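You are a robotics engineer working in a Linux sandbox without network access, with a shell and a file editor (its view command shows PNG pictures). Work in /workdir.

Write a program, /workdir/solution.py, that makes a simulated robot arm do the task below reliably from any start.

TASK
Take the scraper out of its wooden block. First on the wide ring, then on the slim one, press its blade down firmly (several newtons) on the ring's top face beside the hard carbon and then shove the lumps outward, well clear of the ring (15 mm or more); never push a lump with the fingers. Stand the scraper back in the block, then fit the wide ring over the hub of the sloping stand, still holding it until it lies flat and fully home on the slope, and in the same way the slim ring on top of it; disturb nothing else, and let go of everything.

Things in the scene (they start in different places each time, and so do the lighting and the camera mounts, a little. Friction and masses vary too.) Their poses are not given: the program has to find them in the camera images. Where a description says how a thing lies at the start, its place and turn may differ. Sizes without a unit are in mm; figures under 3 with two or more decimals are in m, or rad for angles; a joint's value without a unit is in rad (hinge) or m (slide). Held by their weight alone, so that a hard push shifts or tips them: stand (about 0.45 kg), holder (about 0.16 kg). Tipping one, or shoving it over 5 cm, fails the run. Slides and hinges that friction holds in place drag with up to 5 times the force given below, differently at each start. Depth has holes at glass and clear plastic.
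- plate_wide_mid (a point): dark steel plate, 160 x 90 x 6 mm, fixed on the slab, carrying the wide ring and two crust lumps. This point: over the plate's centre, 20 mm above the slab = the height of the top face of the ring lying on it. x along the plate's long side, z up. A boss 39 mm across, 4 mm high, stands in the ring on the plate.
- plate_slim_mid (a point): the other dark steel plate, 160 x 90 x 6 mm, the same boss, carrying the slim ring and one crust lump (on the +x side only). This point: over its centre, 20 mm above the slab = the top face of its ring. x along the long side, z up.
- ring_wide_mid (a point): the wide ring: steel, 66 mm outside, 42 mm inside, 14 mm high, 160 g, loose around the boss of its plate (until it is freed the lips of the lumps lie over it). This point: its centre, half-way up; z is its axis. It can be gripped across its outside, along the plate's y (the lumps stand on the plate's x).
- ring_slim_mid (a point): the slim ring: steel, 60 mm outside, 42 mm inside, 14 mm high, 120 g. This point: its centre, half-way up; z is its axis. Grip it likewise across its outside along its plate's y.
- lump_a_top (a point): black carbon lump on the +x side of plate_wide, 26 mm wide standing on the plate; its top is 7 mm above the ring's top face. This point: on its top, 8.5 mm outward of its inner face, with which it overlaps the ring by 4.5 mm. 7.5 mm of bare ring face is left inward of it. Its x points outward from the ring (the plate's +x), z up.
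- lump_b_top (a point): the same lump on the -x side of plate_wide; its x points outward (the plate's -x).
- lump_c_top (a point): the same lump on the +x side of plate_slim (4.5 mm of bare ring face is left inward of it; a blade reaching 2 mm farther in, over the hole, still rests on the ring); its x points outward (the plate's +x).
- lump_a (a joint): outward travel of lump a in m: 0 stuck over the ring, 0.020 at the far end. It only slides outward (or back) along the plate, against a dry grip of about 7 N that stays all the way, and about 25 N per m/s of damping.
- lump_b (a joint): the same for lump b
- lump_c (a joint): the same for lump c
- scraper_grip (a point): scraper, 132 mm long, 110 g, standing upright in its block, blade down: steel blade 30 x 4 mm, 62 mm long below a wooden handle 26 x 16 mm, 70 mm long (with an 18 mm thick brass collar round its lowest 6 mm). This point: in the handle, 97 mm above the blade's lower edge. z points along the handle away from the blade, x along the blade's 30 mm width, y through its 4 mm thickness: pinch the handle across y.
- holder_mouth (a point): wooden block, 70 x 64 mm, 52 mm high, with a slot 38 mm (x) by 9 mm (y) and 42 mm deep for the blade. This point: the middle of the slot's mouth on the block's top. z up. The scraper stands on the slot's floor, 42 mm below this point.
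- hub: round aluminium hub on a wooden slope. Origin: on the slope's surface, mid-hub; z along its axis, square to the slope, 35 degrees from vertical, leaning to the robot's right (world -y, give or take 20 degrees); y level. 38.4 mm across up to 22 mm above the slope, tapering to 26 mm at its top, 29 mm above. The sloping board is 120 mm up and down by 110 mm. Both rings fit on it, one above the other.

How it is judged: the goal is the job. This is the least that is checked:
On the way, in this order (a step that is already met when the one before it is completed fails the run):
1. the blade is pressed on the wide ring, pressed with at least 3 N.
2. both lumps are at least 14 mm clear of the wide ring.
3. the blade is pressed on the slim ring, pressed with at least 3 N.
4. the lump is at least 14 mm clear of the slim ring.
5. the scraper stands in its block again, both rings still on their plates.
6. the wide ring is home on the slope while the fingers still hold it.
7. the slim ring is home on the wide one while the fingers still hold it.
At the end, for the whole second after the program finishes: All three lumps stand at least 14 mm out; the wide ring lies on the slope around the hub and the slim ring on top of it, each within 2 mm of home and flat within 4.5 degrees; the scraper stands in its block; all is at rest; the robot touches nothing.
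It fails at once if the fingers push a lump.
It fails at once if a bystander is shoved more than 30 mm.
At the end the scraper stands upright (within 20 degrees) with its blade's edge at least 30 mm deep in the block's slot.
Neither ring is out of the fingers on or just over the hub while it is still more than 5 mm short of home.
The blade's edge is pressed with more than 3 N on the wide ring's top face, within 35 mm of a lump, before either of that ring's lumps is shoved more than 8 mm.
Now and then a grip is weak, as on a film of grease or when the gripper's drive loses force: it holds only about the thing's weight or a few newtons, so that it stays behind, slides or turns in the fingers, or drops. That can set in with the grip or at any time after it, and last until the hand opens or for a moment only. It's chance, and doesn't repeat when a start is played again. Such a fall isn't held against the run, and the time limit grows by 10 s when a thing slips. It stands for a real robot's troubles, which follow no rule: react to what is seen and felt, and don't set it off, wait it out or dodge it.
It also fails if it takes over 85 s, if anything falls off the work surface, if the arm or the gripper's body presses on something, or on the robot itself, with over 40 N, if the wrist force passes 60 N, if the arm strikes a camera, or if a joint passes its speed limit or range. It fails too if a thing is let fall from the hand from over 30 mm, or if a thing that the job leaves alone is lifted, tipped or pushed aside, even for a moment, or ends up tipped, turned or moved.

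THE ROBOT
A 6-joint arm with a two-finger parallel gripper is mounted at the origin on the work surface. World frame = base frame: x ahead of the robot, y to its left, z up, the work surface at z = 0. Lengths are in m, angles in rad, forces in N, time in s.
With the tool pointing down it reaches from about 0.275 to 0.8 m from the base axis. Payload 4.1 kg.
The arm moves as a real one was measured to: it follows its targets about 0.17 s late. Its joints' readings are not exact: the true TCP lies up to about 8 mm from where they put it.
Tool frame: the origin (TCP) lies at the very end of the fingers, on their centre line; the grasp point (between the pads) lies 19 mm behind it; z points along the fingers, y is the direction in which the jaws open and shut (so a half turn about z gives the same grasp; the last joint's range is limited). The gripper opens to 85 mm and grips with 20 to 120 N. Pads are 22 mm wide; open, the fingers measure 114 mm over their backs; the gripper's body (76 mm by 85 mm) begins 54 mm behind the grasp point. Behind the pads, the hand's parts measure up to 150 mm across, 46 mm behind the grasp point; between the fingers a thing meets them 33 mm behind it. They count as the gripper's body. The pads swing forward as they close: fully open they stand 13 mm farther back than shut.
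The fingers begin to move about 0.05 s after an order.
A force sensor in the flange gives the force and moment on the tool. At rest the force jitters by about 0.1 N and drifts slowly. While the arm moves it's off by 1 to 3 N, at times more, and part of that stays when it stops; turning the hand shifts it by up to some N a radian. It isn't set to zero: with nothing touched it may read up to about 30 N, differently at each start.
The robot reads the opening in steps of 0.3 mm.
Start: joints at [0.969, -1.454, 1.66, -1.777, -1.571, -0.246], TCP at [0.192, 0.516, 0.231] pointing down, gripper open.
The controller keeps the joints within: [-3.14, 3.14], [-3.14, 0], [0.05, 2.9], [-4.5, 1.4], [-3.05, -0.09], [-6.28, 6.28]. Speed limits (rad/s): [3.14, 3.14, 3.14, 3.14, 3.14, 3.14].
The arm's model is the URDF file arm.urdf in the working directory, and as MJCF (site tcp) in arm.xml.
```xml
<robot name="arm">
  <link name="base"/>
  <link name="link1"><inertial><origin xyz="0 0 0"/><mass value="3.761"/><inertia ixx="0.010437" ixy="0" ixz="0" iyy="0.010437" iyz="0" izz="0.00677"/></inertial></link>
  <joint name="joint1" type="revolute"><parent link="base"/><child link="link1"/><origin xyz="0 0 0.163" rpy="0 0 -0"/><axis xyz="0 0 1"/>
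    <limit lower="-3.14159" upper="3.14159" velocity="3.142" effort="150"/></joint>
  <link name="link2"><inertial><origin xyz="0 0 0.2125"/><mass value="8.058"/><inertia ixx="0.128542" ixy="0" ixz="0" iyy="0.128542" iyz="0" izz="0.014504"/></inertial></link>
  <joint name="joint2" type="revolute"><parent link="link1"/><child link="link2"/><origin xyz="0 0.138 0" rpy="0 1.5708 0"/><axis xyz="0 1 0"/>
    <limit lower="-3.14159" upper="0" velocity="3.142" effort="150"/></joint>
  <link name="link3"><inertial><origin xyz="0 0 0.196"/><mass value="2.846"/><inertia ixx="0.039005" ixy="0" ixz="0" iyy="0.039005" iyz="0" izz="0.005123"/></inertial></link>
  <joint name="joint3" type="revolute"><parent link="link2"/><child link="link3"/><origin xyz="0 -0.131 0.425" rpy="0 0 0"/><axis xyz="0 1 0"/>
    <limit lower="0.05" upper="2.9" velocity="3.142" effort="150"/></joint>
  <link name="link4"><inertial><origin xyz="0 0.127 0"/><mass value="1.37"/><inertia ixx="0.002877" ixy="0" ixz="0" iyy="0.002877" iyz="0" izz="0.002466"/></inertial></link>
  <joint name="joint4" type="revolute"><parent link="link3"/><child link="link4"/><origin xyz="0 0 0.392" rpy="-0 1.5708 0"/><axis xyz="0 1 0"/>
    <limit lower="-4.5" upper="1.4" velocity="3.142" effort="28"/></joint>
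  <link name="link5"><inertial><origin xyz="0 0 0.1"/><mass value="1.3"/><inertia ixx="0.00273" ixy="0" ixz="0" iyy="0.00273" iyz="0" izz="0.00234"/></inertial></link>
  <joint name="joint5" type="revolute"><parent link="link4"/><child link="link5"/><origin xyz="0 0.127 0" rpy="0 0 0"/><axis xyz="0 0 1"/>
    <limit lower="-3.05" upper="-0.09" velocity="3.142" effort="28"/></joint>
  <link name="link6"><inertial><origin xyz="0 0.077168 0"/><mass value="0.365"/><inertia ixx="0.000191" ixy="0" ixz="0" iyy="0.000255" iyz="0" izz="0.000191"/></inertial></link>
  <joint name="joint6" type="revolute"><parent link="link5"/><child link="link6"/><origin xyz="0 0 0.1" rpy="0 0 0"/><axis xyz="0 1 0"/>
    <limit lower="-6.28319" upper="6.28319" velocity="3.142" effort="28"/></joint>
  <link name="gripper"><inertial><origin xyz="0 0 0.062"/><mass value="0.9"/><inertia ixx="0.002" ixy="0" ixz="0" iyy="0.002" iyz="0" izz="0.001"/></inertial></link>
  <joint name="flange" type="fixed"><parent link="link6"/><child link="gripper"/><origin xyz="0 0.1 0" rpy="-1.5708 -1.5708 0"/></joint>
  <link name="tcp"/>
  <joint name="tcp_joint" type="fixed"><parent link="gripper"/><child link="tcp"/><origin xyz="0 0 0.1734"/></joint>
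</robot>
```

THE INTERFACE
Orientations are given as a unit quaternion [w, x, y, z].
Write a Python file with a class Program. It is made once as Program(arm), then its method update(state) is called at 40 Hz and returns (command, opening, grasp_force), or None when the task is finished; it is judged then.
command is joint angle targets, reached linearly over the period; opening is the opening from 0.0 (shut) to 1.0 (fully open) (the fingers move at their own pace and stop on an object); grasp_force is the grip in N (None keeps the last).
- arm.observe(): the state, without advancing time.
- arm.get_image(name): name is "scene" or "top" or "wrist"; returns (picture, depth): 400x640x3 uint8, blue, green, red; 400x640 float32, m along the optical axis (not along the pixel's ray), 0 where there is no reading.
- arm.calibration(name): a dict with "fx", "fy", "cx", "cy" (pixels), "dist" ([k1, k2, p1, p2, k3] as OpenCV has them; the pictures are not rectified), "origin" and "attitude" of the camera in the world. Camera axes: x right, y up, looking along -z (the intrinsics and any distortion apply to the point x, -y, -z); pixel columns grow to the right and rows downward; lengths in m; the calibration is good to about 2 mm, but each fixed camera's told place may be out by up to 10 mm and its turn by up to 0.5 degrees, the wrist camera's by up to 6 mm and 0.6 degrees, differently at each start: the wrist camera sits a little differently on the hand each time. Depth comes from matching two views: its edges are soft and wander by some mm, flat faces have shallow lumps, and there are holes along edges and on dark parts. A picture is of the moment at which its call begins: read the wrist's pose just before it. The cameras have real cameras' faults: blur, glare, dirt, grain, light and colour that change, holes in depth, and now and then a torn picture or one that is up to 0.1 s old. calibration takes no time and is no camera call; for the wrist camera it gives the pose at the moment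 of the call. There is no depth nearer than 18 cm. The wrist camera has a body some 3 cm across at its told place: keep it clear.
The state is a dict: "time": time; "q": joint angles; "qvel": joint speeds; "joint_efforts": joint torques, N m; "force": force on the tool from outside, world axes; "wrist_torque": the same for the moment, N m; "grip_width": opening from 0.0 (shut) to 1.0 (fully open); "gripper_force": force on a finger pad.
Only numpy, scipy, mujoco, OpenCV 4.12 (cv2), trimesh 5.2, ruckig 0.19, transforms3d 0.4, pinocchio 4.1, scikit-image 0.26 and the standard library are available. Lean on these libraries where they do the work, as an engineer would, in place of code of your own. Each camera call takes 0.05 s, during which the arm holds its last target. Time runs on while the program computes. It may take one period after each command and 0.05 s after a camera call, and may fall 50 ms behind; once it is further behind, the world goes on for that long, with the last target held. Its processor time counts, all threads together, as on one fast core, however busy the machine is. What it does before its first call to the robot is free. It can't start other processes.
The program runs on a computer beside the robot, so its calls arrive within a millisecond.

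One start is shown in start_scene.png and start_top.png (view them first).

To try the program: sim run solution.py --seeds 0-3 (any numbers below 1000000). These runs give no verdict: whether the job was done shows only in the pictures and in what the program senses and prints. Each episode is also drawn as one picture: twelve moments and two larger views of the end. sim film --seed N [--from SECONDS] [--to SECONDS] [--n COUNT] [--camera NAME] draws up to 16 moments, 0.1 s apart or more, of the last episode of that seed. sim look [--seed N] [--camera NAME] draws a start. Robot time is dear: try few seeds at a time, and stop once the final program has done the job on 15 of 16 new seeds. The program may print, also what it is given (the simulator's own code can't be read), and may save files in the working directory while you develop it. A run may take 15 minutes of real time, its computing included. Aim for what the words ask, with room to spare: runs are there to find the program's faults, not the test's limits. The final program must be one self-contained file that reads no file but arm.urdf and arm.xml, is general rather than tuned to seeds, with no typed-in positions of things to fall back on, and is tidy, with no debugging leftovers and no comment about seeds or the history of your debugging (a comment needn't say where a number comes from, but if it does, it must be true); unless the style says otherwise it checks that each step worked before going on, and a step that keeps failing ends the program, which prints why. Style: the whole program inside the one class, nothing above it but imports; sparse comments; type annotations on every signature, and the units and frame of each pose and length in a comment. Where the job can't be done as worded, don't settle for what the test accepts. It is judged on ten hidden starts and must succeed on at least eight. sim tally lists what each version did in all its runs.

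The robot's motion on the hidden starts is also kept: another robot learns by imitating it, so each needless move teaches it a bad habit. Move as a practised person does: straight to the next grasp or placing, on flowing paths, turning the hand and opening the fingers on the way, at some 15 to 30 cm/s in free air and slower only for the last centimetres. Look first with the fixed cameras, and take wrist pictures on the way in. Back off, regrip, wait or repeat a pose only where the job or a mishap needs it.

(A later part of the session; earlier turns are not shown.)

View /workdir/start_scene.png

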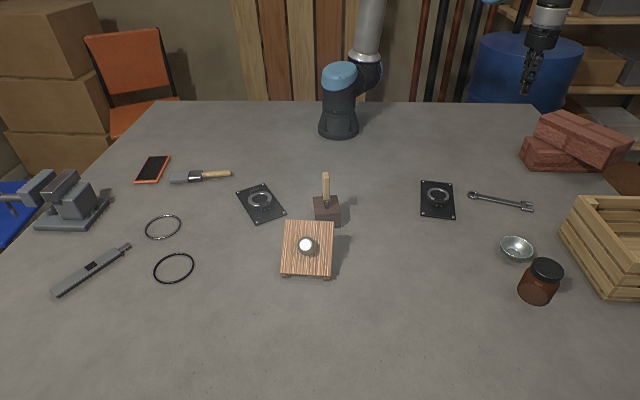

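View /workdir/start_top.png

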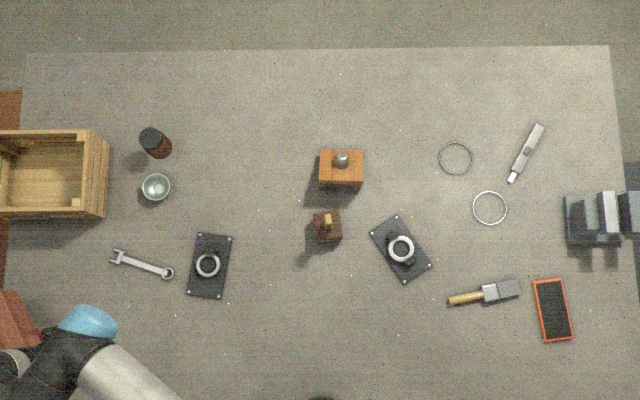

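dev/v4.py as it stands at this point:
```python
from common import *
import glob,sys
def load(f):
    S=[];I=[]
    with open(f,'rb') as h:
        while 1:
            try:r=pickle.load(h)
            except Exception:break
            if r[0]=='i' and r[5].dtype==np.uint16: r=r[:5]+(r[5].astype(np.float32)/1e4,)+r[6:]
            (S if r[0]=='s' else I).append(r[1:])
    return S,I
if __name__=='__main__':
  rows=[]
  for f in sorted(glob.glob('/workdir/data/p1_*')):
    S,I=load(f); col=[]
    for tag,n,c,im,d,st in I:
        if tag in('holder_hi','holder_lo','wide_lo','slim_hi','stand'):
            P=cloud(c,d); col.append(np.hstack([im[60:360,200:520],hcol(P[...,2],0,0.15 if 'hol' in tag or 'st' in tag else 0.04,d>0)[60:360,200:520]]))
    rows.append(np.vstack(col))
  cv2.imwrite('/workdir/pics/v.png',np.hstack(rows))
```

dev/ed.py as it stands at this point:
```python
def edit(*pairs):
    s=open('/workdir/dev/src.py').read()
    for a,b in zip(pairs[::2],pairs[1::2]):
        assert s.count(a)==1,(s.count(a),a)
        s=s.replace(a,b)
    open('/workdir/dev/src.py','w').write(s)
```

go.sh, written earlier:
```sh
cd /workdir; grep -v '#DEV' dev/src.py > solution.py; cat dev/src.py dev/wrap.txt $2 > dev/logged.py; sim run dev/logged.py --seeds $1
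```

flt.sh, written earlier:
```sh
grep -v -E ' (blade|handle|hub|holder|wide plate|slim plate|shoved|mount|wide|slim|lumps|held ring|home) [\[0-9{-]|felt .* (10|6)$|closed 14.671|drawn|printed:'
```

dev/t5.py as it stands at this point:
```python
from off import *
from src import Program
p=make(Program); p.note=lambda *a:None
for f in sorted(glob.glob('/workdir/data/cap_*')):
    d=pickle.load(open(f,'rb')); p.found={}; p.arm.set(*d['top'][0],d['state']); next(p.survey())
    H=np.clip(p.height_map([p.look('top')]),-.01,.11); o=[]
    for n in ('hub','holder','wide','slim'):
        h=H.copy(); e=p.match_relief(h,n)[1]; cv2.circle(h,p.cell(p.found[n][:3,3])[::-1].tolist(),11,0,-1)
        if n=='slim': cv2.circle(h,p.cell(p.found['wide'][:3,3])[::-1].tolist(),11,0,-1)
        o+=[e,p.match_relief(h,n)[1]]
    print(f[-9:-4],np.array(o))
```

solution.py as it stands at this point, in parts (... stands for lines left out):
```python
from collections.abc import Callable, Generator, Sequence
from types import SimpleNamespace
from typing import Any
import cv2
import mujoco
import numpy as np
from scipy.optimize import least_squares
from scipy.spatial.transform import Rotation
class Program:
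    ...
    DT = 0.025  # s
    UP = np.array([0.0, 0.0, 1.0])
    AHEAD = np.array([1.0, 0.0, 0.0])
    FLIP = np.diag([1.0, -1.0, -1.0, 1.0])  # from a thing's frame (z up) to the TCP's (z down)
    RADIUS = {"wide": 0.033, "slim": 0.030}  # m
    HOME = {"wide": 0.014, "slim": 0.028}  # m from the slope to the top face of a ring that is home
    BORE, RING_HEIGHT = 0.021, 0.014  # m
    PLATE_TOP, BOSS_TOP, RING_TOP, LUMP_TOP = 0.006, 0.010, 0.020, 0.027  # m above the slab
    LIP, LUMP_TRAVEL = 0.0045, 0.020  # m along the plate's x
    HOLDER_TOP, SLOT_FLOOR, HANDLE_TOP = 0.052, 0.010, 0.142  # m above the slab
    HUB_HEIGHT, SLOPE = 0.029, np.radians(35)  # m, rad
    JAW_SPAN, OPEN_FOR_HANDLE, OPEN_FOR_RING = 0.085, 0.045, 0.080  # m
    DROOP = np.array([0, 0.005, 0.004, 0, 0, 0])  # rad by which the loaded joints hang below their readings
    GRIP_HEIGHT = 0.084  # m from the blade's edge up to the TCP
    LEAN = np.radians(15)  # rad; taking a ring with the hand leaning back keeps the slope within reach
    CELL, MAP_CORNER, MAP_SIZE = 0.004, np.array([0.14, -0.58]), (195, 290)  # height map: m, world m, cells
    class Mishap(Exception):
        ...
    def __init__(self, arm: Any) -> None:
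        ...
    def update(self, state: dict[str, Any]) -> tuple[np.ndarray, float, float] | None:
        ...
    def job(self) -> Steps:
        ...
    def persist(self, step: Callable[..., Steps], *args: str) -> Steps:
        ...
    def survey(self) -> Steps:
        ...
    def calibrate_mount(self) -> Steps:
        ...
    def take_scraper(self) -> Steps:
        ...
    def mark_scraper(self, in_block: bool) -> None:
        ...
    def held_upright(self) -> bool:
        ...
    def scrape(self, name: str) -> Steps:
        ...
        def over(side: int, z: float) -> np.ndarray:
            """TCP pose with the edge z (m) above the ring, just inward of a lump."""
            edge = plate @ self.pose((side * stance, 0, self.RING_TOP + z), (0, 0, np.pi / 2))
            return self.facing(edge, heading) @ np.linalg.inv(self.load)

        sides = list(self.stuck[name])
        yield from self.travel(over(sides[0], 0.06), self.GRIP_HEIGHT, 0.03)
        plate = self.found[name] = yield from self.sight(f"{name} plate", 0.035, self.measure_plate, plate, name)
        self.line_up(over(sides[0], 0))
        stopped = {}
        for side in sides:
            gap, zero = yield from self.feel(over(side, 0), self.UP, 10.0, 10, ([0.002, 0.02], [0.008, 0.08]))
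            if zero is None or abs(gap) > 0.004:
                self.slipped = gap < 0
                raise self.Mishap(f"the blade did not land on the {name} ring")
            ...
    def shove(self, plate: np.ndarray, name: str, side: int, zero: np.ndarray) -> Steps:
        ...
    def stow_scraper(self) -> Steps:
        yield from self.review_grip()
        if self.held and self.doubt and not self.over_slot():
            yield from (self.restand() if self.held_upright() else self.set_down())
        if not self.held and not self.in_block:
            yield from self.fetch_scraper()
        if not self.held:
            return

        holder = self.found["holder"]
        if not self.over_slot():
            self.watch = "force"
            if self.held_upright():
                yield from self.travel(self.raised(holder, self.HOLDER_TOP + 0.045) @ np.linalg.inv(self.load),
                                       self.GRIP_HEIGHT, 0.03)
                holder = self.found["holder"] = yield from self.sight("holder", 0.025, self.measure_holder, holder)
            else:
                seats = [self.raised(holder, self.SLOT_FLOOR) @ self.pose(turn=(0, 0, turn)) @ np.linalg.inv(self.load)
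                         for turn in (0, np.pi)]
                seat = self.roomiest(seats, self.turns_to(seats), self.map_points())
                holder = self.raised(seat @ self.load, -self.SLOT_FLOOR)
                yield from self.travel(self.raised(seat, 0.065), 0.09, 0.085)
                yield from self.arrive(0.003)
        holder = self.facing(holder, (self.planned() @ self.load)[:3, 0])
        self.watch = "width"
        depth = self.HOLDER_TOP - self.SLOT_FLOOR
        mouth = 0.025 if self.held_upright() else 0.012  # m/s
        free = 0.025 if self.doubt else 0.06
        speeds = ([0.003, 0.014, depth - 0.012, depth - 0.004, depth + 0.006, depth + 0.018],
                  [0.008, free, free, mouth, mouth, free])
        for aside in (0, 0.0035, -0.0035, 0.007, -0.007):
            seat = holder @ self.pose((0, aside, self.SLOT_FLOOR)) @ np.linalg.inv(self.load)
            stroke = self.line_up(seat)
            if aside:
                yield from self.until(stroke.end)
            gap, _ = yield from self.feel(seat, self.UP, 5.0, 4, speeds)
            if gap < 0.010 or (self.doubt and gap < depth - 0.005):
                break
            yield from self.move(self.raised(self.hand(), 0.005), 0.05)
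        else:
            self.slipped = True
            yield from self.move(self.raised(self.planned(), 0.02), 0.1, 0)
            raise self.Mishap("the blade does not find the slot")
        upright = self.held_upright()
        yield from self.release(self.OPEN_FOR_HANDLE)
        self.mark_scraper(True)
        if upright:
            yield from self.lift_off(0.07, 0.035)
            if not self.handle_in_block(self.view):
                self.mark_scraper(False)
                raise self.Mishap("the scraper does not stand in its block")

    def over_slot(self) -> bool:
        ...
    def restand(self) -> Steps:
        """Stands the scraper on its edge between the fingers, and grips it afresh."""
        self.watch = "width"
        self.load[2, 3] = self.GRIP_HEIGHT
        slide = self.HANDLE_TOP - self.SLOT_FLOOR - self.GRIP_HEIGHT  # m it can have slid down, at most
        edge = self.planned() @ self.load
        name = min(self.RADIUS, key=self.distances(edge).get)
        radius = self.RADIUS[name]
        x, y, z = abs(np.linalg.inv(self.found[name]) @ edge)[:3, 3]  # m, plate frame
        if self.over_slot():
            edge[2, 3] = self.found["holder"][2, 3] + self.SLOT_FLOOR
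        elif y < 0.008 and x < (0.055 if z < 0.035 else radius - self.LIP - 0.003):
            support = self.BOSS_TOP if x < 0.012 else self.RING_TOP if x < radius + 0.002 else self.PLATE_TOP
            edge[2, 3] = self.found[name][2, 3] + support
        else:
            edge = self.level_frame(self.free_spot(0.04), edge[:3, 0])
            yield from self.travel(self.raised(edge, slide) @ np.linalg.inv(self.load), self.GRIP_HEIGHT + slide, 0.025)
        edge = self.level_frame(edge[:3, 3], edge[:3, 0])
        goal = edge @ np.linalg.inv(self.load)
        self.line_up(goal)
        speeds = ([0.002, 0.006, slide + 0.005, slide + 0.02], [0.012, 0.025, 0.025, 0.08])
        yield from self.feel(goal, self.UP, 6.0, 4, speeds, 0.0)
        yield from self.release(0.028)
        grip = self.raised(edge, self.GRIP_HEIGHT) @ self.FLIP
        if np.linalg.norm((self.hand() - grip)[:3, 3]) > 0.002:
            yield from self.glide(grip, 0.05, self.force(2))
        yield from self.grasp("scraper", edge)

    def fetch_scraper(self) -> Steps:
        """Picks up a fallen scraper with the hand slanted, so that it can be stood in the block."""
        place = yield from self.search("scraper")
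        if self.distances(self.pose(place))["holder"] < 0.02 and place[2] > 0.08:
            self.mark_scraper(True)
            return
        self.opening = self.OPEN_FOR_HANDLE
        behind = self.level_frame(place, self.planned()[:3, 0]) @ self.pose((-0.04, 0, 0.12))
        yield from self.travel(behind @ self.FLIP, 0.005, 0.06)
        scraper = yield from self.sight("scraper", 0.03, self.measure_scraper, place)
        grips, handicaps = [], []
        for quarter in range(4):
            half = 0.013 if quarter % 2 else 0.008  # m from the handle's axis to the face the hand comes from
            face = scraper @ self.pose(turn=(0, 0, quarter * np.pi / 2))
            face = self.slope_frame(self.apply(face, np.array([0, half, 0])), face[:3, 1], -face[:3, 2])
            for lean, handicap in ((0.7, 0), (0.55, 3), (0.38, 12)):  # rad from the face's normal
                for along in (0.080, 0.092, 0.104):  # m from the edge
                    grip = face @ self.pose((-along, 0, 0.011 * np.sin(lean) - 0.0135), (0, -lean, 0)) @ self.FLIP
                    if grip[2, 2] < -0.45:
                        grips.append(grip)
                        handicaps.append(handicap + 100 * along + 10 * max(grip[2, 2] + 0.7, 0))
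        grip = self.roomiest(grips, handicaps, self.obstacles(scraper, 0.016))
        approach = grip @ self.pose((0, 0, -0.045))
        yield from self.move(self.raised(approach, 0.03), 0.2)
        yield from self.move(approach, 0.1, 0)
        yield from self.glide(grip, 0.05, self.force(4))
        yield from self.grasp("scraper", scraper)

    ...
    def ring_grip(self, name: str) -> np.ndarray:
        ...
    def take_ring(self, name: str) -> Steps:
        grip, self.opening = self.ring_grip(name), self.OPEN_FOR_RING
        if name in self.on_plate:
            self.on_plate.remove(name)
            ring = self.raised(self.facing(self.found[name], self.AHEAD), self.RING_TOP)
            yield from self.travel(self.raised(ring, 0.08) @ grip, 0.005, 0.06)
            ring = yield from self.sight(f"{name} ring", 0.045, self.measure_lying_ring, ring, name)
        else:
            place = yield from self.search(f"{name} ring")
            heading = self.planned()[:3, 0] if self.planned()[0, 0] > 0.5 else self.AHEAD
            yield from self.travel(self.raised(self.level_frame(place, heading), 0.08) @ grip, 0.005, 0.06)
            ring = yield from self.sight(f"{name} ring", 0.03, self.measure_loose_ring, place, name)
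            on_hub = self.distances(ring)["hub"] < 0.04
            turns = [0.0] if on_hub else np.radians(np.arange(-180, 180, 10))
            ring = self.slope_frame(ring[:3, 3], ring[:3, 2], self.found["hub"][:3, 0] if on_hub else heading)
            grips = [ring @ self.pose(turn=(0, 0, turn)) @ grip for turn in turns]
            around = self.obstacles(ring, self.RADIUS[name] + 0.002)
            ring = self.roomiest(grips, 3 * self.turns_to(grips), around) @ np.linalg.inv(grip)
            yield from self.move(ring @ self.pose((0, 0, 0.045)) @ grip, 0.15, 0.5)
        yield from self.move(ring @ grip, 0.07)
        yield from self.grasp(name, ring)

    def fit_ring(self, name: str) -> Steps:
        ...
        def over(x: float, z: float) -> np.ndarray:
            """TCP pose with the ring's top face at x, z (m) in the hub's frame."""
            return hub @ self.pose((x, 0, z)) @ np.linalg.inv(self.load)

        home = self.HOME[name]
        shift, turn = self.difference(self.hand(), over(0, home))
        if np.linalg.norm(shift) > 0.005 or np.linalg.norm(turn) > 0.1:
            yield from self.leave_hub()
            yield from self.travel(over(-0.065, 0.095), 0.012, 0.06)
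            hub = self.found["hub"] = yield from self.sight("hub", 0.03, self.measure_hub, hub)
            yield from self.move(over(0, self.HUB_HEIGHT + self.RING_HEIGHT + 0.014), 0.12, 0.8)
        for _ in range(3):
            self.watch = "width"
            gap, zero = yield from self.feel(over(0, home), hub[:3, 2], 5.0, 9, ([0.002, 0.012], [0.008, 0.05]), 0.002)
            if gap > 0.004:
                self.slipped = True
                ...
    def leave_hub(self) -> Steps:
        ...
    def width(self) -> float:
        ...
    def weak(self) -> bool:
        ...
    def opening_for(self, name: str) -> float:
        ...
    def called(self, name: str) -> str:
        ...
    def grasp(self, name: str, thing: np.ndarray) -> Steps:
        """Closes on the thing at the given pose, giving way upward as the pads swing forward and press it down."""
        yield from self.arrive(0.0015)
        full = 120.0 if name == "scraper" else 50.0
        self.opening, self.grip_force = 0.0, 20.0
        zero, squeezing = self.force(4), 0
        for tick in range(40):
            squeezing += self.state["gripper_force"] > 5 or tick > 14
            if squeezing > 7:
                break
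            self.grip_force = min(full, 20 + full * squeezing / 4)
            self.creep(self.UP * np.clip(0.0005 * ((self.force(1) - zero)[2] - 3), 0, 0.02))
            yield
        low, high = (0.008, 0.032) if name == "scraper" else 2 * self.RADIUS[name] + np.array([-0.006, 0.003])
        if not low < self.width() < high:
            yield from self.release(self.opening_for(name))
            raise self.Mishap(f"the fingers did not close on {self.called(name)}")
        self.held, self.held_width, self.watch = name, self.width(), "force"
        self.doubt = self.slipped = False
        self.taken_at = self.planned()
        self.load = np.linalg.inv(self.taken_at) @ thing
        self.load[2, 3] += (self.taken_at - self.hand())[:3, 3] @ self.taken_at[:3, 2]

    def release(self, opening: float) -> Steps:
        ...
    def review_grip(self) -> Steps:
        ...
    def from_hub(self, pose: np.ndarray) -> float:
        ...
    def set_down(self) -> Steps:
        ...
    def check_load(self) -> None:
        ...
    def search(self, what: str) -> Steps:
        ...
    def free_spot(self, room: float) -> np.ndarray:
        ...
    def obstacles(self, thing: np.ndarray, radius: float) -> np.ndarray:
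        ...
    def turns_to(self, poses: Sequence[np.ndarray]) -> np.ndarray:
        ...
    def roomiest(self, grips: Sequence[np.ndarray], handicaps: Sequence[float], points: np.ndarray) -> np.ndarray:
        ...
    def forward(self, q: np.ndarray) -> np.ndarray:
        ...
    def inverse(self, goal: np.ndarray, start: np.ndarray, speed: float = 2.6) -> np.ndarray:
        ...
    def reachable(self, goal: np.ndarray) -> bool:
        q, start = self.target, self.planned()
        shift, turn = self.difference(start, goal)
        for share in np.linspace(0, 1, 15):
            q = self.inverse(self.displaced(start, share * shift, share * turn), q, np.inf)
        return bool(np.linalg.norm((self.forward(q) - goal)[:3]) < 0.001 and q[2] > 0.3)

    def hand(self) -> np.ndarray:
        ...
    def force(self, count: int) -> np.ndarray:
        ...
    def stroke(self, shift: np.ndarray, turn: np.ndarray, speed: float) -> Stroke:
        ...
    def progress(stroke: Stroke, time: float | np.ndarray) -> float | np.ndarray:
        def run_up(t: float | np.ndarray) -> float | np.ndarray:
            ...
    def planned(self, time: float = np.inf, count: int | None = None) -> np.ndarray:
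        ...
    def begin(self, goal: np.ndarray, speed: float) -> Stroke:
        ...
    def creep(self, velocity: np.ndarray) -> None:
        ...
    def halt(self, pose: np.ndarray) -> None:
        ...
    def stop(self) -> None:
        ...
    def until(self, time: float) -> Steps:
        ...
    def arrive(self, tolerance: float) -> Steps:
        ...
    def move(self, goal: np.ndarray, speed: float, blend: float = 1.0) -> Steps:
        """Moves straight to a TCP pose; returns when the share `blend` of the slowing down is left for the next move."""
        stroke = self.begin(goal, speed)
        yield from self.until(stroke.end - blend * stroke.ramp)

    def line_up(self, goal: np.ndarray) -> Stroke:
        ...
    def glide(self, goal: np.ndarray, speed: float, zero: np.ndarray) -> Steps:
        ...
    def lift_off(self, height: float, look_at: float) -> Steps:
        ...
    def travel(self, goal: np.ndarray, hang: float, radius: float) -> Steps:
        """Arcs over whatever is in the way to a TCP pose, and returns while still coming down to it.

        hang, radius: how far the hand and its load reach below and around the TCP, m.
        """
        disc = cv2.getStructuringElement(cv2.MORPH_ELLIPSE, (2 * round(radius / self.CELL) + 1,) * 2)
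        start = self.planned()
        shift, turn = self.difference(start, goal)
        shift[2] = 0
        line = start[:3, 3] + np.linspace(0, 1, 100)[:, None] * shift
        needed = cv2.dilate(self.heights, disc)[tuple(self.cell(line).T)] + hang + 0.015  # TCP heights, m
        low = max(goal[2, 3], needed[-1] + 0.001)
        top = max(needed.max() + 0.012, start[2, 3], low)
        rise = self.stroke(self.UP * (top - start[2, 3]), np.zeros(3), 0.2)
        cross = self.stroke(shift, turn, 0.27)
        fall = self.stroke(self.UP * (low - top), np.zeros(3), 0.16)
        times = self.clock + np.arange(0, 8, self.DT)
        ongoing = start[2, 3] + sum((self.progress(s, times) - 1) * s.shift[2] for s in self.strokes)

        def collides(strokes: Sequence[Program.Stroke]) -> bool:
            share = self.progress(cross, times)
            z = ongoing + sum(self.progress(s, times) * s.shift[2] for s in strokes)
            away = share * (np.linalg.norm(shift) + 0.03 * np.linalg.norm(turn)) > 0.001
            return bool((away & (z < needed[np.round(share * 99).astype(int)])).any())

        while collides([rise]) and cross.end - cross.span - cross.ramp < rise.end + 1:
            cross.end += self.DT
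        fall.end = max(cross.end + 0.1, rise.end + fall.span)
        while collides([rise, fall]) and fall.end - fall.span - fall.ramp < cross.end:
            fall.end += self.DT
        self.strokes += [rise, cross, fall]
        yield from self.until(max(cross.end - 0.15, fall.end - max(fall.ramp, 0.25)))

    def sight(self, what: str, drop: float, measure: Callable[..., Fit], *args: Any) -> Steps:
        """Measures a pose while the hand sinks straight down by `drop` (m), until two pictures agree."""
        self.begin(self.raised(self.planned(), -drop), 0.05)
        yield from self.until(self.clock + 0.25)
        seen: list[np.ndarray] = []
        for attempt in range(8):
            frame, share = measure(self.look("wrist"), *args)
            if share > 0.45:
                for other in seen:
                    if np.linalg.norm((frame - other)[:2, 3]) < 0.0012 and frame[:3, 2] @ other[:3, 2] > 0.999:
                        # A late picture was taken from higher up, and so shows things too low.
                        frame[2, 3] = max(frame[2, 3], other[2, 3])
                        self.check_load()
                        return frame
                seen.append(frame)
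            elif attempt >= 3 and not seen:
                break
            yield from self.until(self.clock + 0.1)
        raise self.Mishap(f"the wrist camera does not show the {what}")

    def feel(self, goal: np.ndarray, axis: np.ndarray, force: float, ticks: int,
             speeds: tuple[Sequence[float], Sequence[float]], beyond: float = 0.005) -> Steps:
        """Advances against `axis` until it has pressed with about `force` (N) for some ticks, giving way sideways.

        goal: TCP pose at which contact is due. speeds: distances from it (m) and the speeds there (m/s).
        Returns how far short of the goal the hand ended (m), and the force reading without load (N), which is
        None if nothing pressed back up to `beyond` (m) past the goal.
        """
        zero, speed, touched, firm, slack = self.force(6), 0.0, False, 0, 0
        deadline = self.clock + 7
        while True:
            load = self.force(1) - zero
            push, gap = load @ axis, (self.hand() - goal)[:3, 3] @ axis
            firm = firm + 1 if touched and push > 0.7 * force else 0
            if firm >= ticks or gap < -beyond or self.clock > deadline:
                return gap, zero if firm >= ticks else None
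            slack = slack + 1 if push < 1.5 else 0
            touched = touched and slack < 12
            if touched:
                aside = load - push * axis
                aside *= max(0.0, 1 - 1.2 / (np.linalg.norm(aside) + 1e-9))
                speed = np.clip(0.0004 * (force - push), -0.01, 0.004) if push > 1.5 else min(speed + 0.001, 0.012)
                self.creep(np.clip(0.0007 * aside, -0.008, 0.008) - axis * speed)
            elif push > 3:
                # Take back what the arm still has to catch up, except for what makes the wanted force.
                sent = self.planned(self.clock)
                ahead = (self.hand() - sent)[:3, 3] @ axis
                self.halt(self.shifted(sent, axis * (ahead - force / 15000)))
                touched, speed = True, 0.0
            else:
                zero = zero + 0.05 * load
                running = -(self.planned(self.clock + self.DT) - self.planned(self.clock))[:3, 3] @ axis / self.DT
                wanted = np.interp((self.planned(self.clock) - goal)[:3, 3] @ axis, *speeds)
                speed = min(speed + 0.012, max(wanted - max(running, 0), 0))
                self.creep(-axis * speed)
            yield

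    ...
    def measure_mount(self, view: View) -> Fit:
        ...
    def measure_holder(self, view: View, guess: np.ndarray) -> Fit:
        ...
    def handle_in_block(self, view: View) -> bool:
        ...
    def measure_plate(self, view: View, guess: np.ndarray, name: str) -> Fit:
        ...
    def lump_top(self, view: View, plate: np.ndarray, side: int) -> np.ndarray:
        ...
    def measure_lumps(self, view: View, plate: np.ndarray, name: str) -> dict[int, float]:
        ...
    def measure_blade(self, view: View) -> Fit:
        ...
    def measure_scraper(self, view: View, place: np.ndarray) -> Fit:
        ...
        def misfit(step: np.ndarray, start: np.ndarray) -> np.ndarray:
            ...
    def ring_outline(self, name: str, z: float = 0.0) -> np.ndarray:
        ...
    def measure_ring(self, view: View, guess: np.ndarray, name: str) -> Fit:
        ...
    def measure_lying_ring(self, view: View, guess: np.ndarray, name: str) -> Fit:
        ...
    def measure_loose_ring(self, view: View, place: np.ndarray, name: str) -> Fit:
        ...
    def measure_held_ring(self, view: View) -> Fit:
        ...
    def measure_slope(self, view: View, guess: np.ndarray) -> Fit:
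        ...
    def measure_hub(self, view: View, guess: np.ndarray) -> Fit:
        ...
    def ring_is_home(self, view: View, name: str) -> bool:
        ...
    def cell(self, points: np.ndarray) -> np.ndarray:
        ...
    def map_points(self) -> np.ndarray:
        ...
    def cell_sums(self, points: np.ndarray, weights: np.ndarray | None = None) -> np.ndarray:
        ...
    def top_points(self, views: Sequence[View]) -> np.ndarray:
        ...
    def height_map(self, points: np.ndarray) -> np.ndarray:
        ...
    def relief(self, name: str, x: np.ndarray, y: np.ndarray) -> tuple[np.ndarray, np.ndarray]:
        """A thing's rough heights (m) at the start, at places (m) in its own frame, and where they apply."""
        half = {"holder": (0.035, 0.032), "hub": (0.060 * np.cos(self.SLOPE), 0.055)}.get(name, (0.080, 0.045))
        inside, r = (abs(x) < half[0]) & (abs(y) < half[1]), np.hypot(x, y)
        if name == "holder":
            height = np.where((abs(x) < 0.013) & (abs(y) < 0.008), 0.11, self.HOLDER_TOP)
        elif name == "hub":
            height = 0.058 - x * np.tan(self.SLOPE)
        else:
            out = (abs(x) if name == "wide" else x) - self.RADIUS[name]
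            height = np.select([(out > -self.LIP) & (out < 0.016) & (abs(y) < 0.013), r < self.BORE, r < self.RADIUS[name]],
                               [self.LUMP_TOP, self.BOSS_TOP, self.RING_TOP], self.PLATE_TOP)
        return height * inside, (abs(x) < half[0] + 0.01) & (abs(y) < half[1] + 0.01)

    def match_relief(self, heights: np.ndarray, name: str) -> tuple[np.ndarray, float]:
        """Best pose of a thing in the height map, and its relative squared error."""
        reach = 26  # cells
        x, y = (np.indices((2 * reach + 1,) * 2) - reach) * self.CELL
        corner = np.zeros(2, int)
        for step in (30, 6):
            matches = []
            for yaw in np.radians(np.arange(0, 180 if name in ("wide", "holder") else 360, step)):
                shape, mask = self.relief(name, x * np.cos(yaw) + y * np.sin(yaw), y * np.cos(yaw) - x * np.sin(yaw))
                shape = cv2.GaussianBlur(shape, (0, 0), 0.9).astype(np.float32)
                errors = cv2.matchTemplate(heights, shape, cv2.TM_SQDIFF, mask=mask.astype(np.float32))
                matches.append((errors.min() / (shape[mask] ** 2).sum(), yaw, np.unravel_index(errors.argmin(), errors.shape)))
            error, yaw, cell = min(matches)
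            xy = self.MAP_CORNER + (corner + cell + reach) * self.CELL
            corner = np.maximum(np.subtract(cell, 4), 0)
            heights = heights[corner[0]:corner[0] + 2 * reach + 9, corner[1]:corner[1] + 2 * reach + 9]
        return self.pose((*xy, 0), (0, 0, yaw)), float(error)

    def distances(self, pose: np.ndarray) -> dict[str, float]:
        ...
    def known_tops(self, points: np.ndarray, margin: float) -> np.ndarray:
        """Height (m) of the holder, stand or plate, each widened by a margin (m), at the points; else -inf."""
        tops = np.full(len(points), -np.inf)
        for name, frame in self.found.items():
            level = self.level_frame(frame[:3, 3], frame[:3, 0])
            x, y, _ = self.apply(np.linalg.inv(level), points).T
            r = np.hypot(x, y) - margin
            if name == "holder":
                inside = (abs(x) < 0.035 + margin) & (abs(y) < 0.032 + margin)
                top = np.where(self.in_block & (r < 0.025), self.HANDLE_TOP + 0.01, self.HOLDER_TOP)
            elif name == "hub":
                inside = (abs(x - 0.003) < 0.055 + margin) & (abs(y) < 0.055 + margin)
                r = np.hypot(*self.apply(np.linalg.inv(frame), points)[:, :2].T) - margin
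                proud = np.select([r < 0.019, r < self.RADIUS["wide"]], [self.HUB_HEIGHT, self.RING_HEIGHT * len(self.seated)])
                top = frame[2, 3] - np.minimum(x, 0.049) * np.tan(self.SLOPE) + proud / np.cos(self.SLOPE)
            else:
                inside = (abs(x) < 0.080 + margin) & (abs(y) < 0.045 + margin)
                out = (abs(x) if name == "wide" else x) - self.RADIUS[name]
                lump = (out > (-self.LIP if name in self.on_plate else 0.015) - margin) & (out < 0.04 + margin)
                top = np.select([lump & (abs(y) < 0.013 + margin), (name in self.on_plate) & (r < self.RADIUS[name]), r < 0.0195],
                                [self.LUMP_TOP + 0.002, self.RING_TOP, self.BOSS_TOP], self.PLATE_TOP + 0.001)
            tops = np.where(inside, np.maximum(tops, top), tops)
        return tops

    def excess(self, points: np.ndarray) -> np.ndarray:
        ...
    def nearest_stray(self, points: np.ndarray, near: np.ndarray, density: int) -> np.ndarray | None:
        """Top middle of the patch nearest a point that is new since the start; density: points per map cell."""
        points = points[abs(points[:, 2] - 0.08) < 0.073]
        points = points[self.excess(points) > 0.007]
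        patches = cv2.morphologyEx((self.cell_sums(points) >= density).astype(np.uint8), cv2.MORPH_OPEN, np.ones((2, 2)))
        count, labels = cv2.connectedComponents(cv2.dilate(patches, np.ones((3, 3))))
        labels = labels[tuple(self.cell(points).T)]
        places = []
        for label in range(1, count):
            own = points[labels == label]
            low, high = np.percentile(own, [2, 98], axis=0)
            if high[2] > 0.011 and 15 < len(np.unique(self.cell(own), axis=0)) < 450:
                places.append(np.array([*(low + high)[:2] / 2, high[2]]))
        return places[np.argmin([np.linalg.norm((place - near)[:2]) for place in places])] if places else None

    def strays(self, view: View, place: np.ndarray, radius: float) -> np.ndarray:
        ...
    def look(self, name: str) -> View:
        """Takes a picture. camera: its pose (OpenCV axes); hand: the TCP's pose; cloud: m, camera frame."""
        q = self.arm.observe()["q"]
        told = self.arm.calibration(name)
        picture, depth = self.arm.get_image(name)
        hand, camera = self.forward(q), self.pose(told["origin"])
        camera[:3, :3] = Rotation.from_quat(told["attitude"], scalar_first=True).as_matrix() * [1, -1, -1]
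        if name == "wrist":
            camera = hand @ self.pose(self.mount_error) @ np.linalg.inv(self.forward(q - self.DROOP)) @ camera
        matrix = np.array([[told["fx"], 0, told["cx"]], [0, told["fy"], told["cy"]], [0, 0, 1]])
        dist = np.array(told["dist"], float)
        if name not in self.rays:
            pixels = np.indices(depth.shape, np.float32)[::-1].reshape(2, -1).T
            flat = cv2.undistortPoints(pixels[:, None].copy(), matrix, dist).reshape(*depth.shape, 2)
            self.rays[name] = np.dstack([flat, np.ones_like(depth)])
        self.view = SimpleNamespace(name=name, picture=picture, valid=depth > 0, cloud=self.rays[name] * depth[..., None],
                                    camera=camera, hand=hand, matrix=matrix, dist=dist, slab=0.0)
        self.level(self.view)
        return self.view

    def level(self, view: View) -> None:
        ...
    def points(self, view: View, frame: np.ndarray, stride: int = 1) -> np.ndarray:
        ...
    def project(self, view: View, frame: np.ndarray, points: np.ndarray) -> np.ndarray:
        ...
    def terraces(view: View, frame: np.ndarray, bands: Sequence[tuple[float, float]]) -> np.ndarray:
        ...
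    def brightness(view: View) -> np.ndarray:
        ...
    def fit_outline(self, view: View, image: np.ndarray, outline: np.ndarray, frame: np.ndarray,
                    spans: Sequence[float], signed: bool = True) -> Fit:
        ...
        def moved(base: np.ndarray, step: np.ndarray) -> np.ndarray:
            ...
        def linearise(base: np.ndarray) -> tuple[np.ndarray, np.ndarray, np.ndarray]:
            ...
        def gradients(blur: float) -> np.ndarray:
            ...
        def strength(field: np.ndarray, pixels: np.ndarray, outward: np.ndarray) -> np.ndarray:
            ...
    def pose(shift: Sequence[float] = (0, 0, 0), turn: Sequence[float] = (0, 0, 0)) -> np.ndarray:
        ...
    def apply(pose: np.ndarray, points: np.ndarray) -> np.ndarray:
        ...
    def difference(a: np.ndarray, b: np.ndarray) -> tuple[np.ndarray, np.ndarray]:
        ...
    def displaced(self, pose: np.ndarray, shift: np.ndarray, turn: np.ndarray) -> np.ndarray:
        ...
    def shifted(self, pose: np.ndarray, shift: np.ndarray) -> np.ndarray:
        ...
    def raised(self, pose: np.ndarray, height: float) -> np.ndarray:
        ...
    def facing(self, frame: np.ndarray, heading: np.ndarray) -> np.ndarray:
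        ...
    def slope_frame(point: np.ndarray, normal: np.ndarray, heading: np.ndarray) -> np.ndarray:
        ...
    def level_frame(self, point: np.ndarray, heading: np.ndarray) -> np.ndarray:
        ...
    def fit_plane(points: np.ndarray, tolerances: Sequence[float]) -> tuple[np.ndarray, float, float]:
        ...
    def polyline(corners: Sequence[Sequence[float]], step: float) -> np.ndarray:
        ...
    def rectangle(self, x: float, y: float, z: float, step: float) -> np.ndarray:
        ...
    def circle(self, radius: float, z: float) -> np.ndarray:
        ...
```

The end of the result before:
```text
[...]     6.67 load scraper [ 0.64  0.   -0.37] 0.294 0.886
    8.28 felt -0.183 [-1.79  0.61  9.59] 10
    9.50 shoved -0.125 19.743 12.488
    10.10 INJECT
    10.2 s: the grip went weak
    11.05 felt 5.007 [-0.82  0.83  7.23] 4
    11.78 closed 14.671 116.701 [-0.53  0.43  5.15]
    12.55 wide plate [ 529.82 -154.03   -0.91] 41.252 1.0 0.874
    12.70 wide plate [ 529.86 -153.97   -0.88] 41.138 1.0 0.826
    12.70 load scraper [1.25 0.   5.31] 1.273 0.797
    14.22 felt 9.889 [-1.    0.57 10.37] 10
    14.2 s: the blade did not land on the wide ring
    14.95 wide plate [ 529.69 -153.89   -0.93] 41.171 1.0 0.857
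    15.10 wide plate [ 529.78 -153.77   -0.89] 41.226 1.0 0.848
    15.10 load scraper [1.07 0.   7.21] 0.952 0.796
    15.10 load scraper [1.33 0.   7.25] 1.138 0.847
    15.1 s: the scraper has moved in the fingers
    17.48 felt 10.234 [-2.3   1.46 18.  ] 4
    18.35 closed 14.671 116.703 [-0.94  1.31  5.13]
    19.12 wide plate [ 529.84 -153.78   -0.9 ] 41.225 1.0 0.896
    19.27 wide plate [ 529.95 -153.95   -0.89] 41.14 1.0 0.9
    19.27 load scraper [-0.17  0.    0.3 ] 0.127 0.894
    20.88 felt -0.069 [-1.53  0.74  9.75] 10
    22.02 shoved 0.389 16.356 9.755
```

```bash
cd /workdir; sim film --seed 20 --from 20.5 --to 31 --n 16 --camera wrist
```

```text
picture: /workdir/pics/part_0_20.png
```

View /workdir/pics/part_0_20.png

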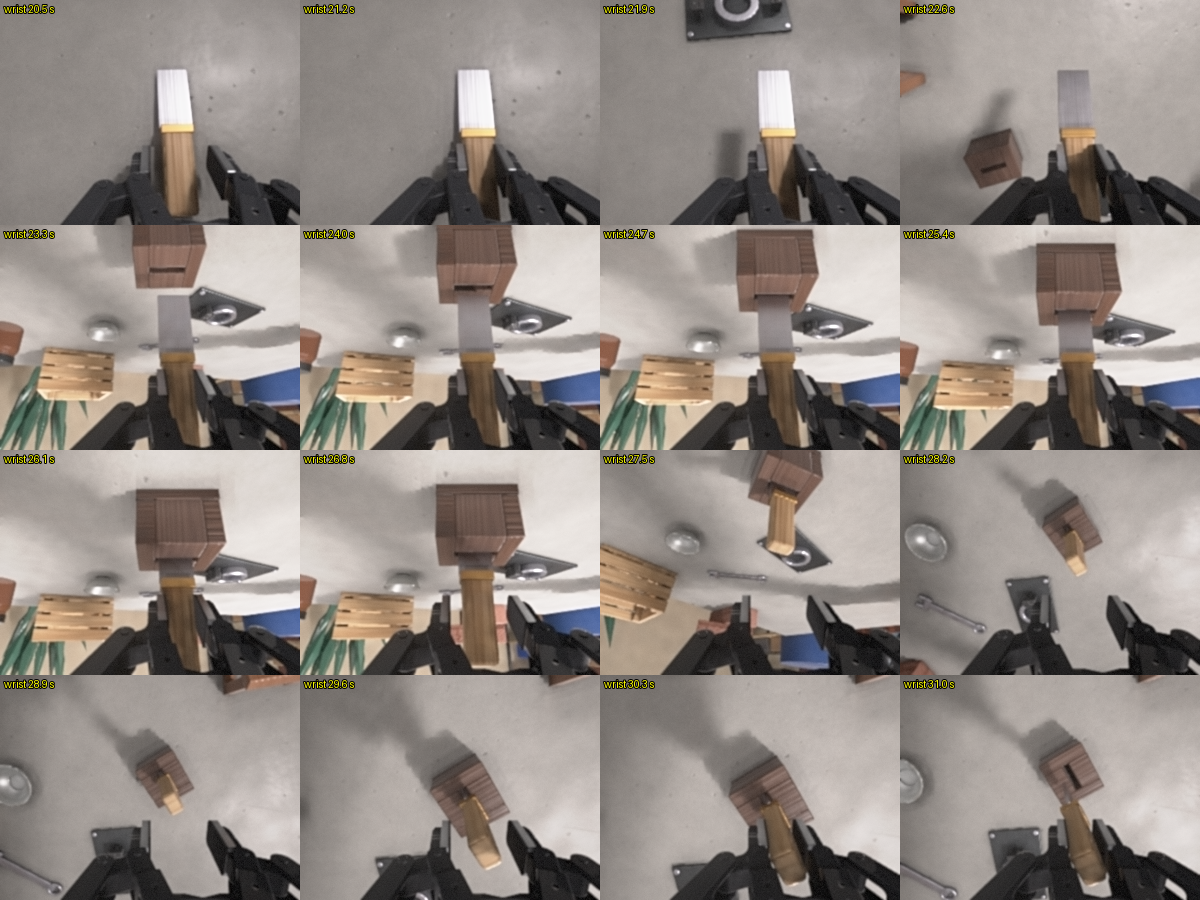

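```bash
cd /workdir/dev; python3 - <<'E'
from v4 import *
S,I=load('/workdir/data/r_27284.pkl'); print(np.round([s[1][5] for s in S[::80]],1))
from ed import edit
s=open('src.py').read()
def between(a,b): return s[s.index(a):s.index(b)]
edit(
'''        cross = self.stroke(shift, turn, 0.27)
''','''        # Turn the long way round rather than wind the last joint up to its limit.
        wound = self.target[5] - turn[2]
        unwind = self.UP * 2 * np.pi * np.sign(wound) * (abs(wound) > 4.4)
        cross = self.stroke(shift, turn + unwind, 0.27)
''',
'''        self.strokes += [rise, cross, fall]
''','''        cross.turn = turn
        self.strokes += [rise, cross, fall, SimpleNamespace(**vars(cross) | {"shift": np.zeros(3), "turn": unwind})]
''',
'''        q, start = self.target, self.planned()
''','''        q, start = self.target.copy(), self.planned()
        q[5] = np.arctan2(np.sin(q[5]), np.cos(q[5]))
''',
'''        yield from self.arrive(0.0015)
''','''        yield from self.arrive(0.0015)
        shift, turn = self.difference(self.hand(), self.planned())
        if np.linalg.norm(shift) > 0.004 or np.linalg.norm(turn) > 0.05:
            raise self.Mishap(f"the hand does not get to {self.called(name)}")
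''',
"self.slipped = gap < 0\n","self.slipped = True\n",
'''self.sight("scraper", 0.03,''','''self.sight("scraper", 0.012,''',
'''self.sight(f"{name} ring", 0.03, self.measure_loose''','''self.sight(f"{name} ring", 0.012, self.measure_loose''',
'''        yield from self.move(self.raised(approach, 0.03), 0.2)
        yield from self.move(approach, 0.1, 0)
''','''        yield from self.turn_above(approach)
        yield from self.move(approach, 0.15, 0)
''',
'''            yield from self.move(ring @ self.pose((0, 0, 0.045)) @ grip, 0.15, 0.5)
''','''            approach = ring @ self.pose((0, 0, 0.035)) @ grip
            yield from self.turn_above(approach)
            yield from self.move(approach, 0.15, 0.5)
''',
'''    def sight(self''','''    def turn_above(self, goal: np.ndarray) -> Steps:
        """Gets straight above a TCP pose and turned like it, high enough for the whole hand to swing round."""
        above = self.raised(goal, max((self.planned() - goal)[2, 3], 0))
        if self.turns_to([goal])[0] > 0.25:
            yield from self.travel(above, 0.0, 0.11)
        else:
            yield from self.move(above, 0.1)

    def sight(self''',
'''                wanted = np.interp((self.planned(self.clock) - goal)[:3, 3] @ axis, *speeds)
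''','''                left = (self.planned(self.clock) - goal)[:3, 3] @ axis
                wanted = min(np.interp(left, *speeds), 0.025 if self.doubt and left < 0.055 else np.inf)
''',
'''        free = 0.025 if self.doubt else 0.06
''','',
"[0.008, free, free, mouth, mouth, free]","[0.008, 0.06, 0.06, mouth, mouth, 0.06]",
'''        speeds = ([0.002, 0.006, slide + 0.005, slide + 0.02], [0.012, 0.025, 0.025, 0.08])
''','''        speeds = ([0.002, 0.006, slide, slide + 0.02], [0.012, 0.025, 0.025, 0.08])
''',
# long lines
'''        """Moves straight to a TCP pose; returns when the share `blend` of the slowing down is left for the next move."""''',
'''        """Moves straight to a TCP pose; leaves the share `blend` of its slowing down to overlap the next move."""''',
'''            height = np.select([(out > -self.LIP) & (out < 0.016) & (abs(y) < 0.013), r < self.BORE, r < self.RADIUS[name]],
''','''            lump = (out > -self.LIP) & (out < 0.012) & (abs(y) < 0.013)
            height = np.select([lump, r < self.BORE, r < self.RADIUS[name]],
''',
'''                matches.append((errors.min() / (shape[mask] ** 2).sum(), yaw, np.unravel_index(errors.argmin(), errors.shape)))
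''','''                cell = np.unravel_index(errors.argmin(), errors.shape)
                matches.append((errors[cell] / (shape[mask] ** 2).sum(), yaw, cell))
''',
'''                proud = np.select([r < 0.019, r < self.RADIUS["wide"]], [self.HUB_HEIGHT, self.RING_HEIGHT * len(self.seated)])
''','''                stack = self.RING_HEIGHT * len(self.seated)
                proud = np.select([r < 0.019, r < self.RADIUS["wide"]], [self.HUB_HEIGHT, stack])
''',
'''                top = np.select([lump & (abs(y) < 0.013 + margin), (name in self.on_plate) & (r < self.RADIUS[name]), r < 0.0195],
''','''                ring = (name in self.on_plate) & (r < self.RADIUS[name])
                top = np.select([lump & (abs(y) < 0.013 + margin), ring, r < 0.0195],
''',
'''        patches = cv2.morphologyEx((self.cell_sums(points) >= density).astype(np.uint8), cv2.MORPH_OPEN, np.ones((2, 2)))
''','''        crowded = (self.cell_sums(points) >= density).astype(np.uint8)
        patches = cv2.morphologyEx(crowded, cv2.MORPH_OPEN, np.ones((2, 2)))
''',
'''        self.view = SimpleNamespace(name=name, picture=picture, valid=depth > 0, cloud=self.rays[name] * depth[..., None],
                                    camera=camera,''','''        cloud = self.rays[name] * depth[..., None]
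        self.view = SimpleNamespace(name=name, picture=picture, valid=depth > 0, cloud=cloud,
                                    camera=camera,''',
)
E
sed -i 's/closed 14.671/closed/; s/(10|9)/(10|9)/; s/ (load/[0-9] (load/' flt.sh
sed -i 's/p.height_map(\[p.look(.top.)\])/p.height_map(p.top_points([p.look("top")]))/; s/^p=make(Program);/p=make(Program); p.top_error=np.zeros(3);/' t5.py; python3 t5.py
bash go.sh 20 dev/inj.txt > log.txt; bash go.sh 26 dev/inj.txt >> log.txt; bash go.sh 28-31 dev/inj.txt >> log.txt; bash flt.sh < log.txt
```

```text
[-0.2 -0.5 -0.4 -2.  -2.5 -2.5 -2.6 -2.4 -2.2 -4.3 -4.8 -5.6 -5.7 -5.7
 -6.2 -6.2 -6.2 -6.2 -6.2 -6.2 -6.2 -6.2 -6.2 -6.2 -6.2]
02782 [0.07 0.35 0.06 0.24 0.05 0.14 0.06 0.33]
04420 [0.07 0.35 0.04 0.22 0.06 0.16 0.07 0.29]
04759 [0.07 0.37 0.04 0.2  0.06 0.15 0.08 0.33]
07665 [0.07 0.34 0.04 0.21 0.04 0.11 0.05 0.35]
07704 [0.08 0.34 0.04 0.25 0.06 0.15 0.06 0.31]
61045 [0.08 0.33 0.04 0.24 0.07 0.12 0.06 0.35]
12286 [0.06 0.34 0.04 0.24 0.05 0.18 0.08 0.33]
16568 [0.05 0.39 0.02 0.22 0.05 0.16 0.09 0.41]
61672 [0.07 0.33 0.02 0.26 0.06 0.11 0.06 0.34]
20229 [0.06 0.34 0.09 0.22 0.06 0.1  0.06 0.4 ]
25374 [0.08 0.37 0.05 0.22 0.04 0.16 0.08 0.37]
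26671 [0.06 0.34 0.04 0.24 0.05 0.12 0.06 0.35]
29035 [0.07 0.38 0.03 0.24 0.05 0.1  0.08 0.32]
30157 [0.05 0.38 0.02 0.2  0.06 0.13 0.08 0.49]
30370 [0.06 0.36 0.04 0.24 0.05 0.12 0.06 0.37]
30518 [0.06 0.37 0.03 0.24 0.07 0.13 0.07 0.35]
31916 [0.07 0.35 0.05 0.21 0.07 0.12 0.07 0.3 ]
88520 [0.06 0.42 0.04 0.21 0.06 0.12 0.07 0.32]
seed 20: ran (67.59 s, 0.32 s of it while the program computed)
  peaks (forces smoothed over 0.04 s; joint_speed as a share of its limit): {'wrist_N': 24.22, 'joint_speed': 0.82}
    tag 27284
    plan [('scraper', 9.5, 0.6), ('slim', 2.0, 0.35)]
    14.32 INJECT
    14.4 s: the grip went weak
    15.0 s: the scraper is leaving the fingers
    15.67 search [ 0.39 -0.11  0.03]
    16.54 scraper [ 392.75 -188.5    15.46] 92.501 -0.013 0.936
    16.69 scraper [ 392.23 -188.37   14.74] 51.569 -0.008 0.92
    16.69 roomiest 0 9 8.0
    21.84 roomiest 1 2 1.896
    27.14 felt 1.883 [-1.45 -0.03  5.78] 4
    41.69 felt -0.034 [-1.52  0.23  6.81] 4
    57.29 INJECT
    57.4 s: the grip went weak
    57.8 s: the slim ring is leaving the fingers
    58.64 search [ 0.56 -0.04  0.02]
    59.89 roomiest 18 36 0.007
    Done after 66.3 s
1 run
seed 26: ran (50.74 s, 0.27 s of it while the program computed)
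  peaks (forces smoothed over 0.04 s; joint_speed as a share of its limit): {'wrist_N': 23.95, 'joint_speed': 0.43}
    tag 27665
    plan [('scraper', 6.8, 0.15), ('wide', 1.0, 0.35)]
    11.34 INJECT
    13.0 s: the grip went weak during the shove
    14.22 felt 0.232 [-2.12 -0.45 12.25] 4
    29.62 felt 0.013 [-2.56  0.1   9.85] 4
    33.0 s: the grip went weak
    33.39 felt -0.063 [0.59 0.23 0.66] 0
    33.92 INJECT
    34.0 s: the grip went weak
    34.44 felt 0.719 [-2.22 -0.27  9.91] 4
    43.4 s: the grip went weak
    43.67 felt -0.058 [-0.08 -0.06  0.4 ] 0
    Done after 49.4 s
1 run
seed 28: ran (52.85 s, 0.28 s of it while the program computed)
  peaks (forces smoothed over 0.04 s; joint_speed as a share of its limit): {'wrist_N': 23.66, 'joint_speed': 0.64}
    tag 24417
    plan [('scraper', 3.9, 0.6), ('wide', 2.0, 0.1)]
    9.18 INJECT
    9.2 s: the grip went weak
    9.82 felt -0.163 [-0.05  0.25 -0.09] 0
    28.25 felt 0.001 [-1.75  0.79  8.08] 4
    34.70 INJECT
    34.8 s: the grip went weak
    36.05 search None
    36.45 search None
    38.70 search [0.62 0.42 0.03]
    40.2 s: the wrist camera does not show the wide ring
    41.02 search [0.61 0.43 0.03]
    42.1 s: the wrist camera does not show the wide ring
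    42.90 search [0.63 0.41 0.03]
    44.0 s: the wrist camera does not show the wide ring
    44.80 search [0.63 0.4  0.03]
    45.9 s: the wrist camera does not show the wide ring
    46.67 search [0.63 0.41 0.03]
    47.7 s: the wrist camera does not show the wide ring
    48.55 search [0.63 0.41 0.03]
    49.6 s: the wrist camera does not show the wide ring
    50.42 search [0.63 0.42 0.03]
    51.5 s: the wrist camera does not show the wide ring
    Giving up: fit_ring wide keeps failing: the wrist camera does not show the wide ring
seed 29: ran (55.34 s, 0.27 s of it while the program computed)
  peaks (forces smoothed over 0.04 s; joint_speed as a share of its limit): {'wrist_N': 23.26, 'joint_speed': 0.51}
    tag 32582
    plan [('scraper', 16.3, 0.15), ('slim', 0.9, 0.35)]
    21.44 INJECT
    21.5 s: the grip went weak
    23.57 felt 45.486 [-1.08 -0.11 14.61] 4
    28.97 felt -0.153 [-2.21  1.22 10.32] 4
    43.12 INJECT
    43.2 s: the grip went weak
    43.6 s: the slim ring is leaving the fingers
    44.67 search [ 0.43 -0.22  0.02]
    45.79 roomiest 21 36 1.571
    Done after 54.0 s
seed 30: ran (47.69 s, 0.29 s of it while the program computed)
  peaks (forces smoothed over 0.04 s; joint_speed as a share of its limit): {'wrist_N': 23.55, 'joint_speed': 0.62}
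    tag 05780
    plan [('scraper', 17.5, 0.6), ('wide', 1.8, 0.35)]
    22.67 INJECT
    23.44 felt 1.688 [-1.97  0.52  9.97] 4
    28.92 INJECT
    29.0 s: the grip went weak
    29.4 s: the wide ring is leaving the fingers
    30.57 search [0.67 0.09 0.08]
    31.77 roomiest 0 1 1.834
    Done after 46.4 s
seed 31: ran (46.74 s, 0.29 s of it while the program computed)
  peaks (forces smoothed over 0.04 s; joint_speed as a share of its limit): {'wrist_N': 24.51, 'joint_speed': 0.54}
    tag 08356
    plan [('scraper', 15.4, 0.6), ('wide', 2.5, 0.35)]
    20.09 INJECT
    20.2 s: the grip went weak
    20.8 s: the scraper is leaving the fingers
    27.12 INJECT
    27.2 s: the grip went weak
    27.6 s: the wide ring is leaving the fingers
    28.82 search [0.61 0.03 0.08]
    30.17 roomiest 0 1 1.831
    42.77 felt -2.033 [0.88 0.1  1.7 ] 0
    Done after 45.4 s
4 run
Traceback (most recent call last):
  File "/workdir/dev/t5.py", line 5, in <module>
    d=pickle.load(open(f,'rb')); p.found={}; p.arm.set(*d['top'][0],d['state']); next(p.survey())
                                                                                 ~~~~^^^^^^^^^^^^
  File "/workdir/dev/src.py", line 138, in survey
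    raise self.Mishap(f"the top camera does not show the {name}")
src.Program.Mishap: the top camera does not show the slim
```

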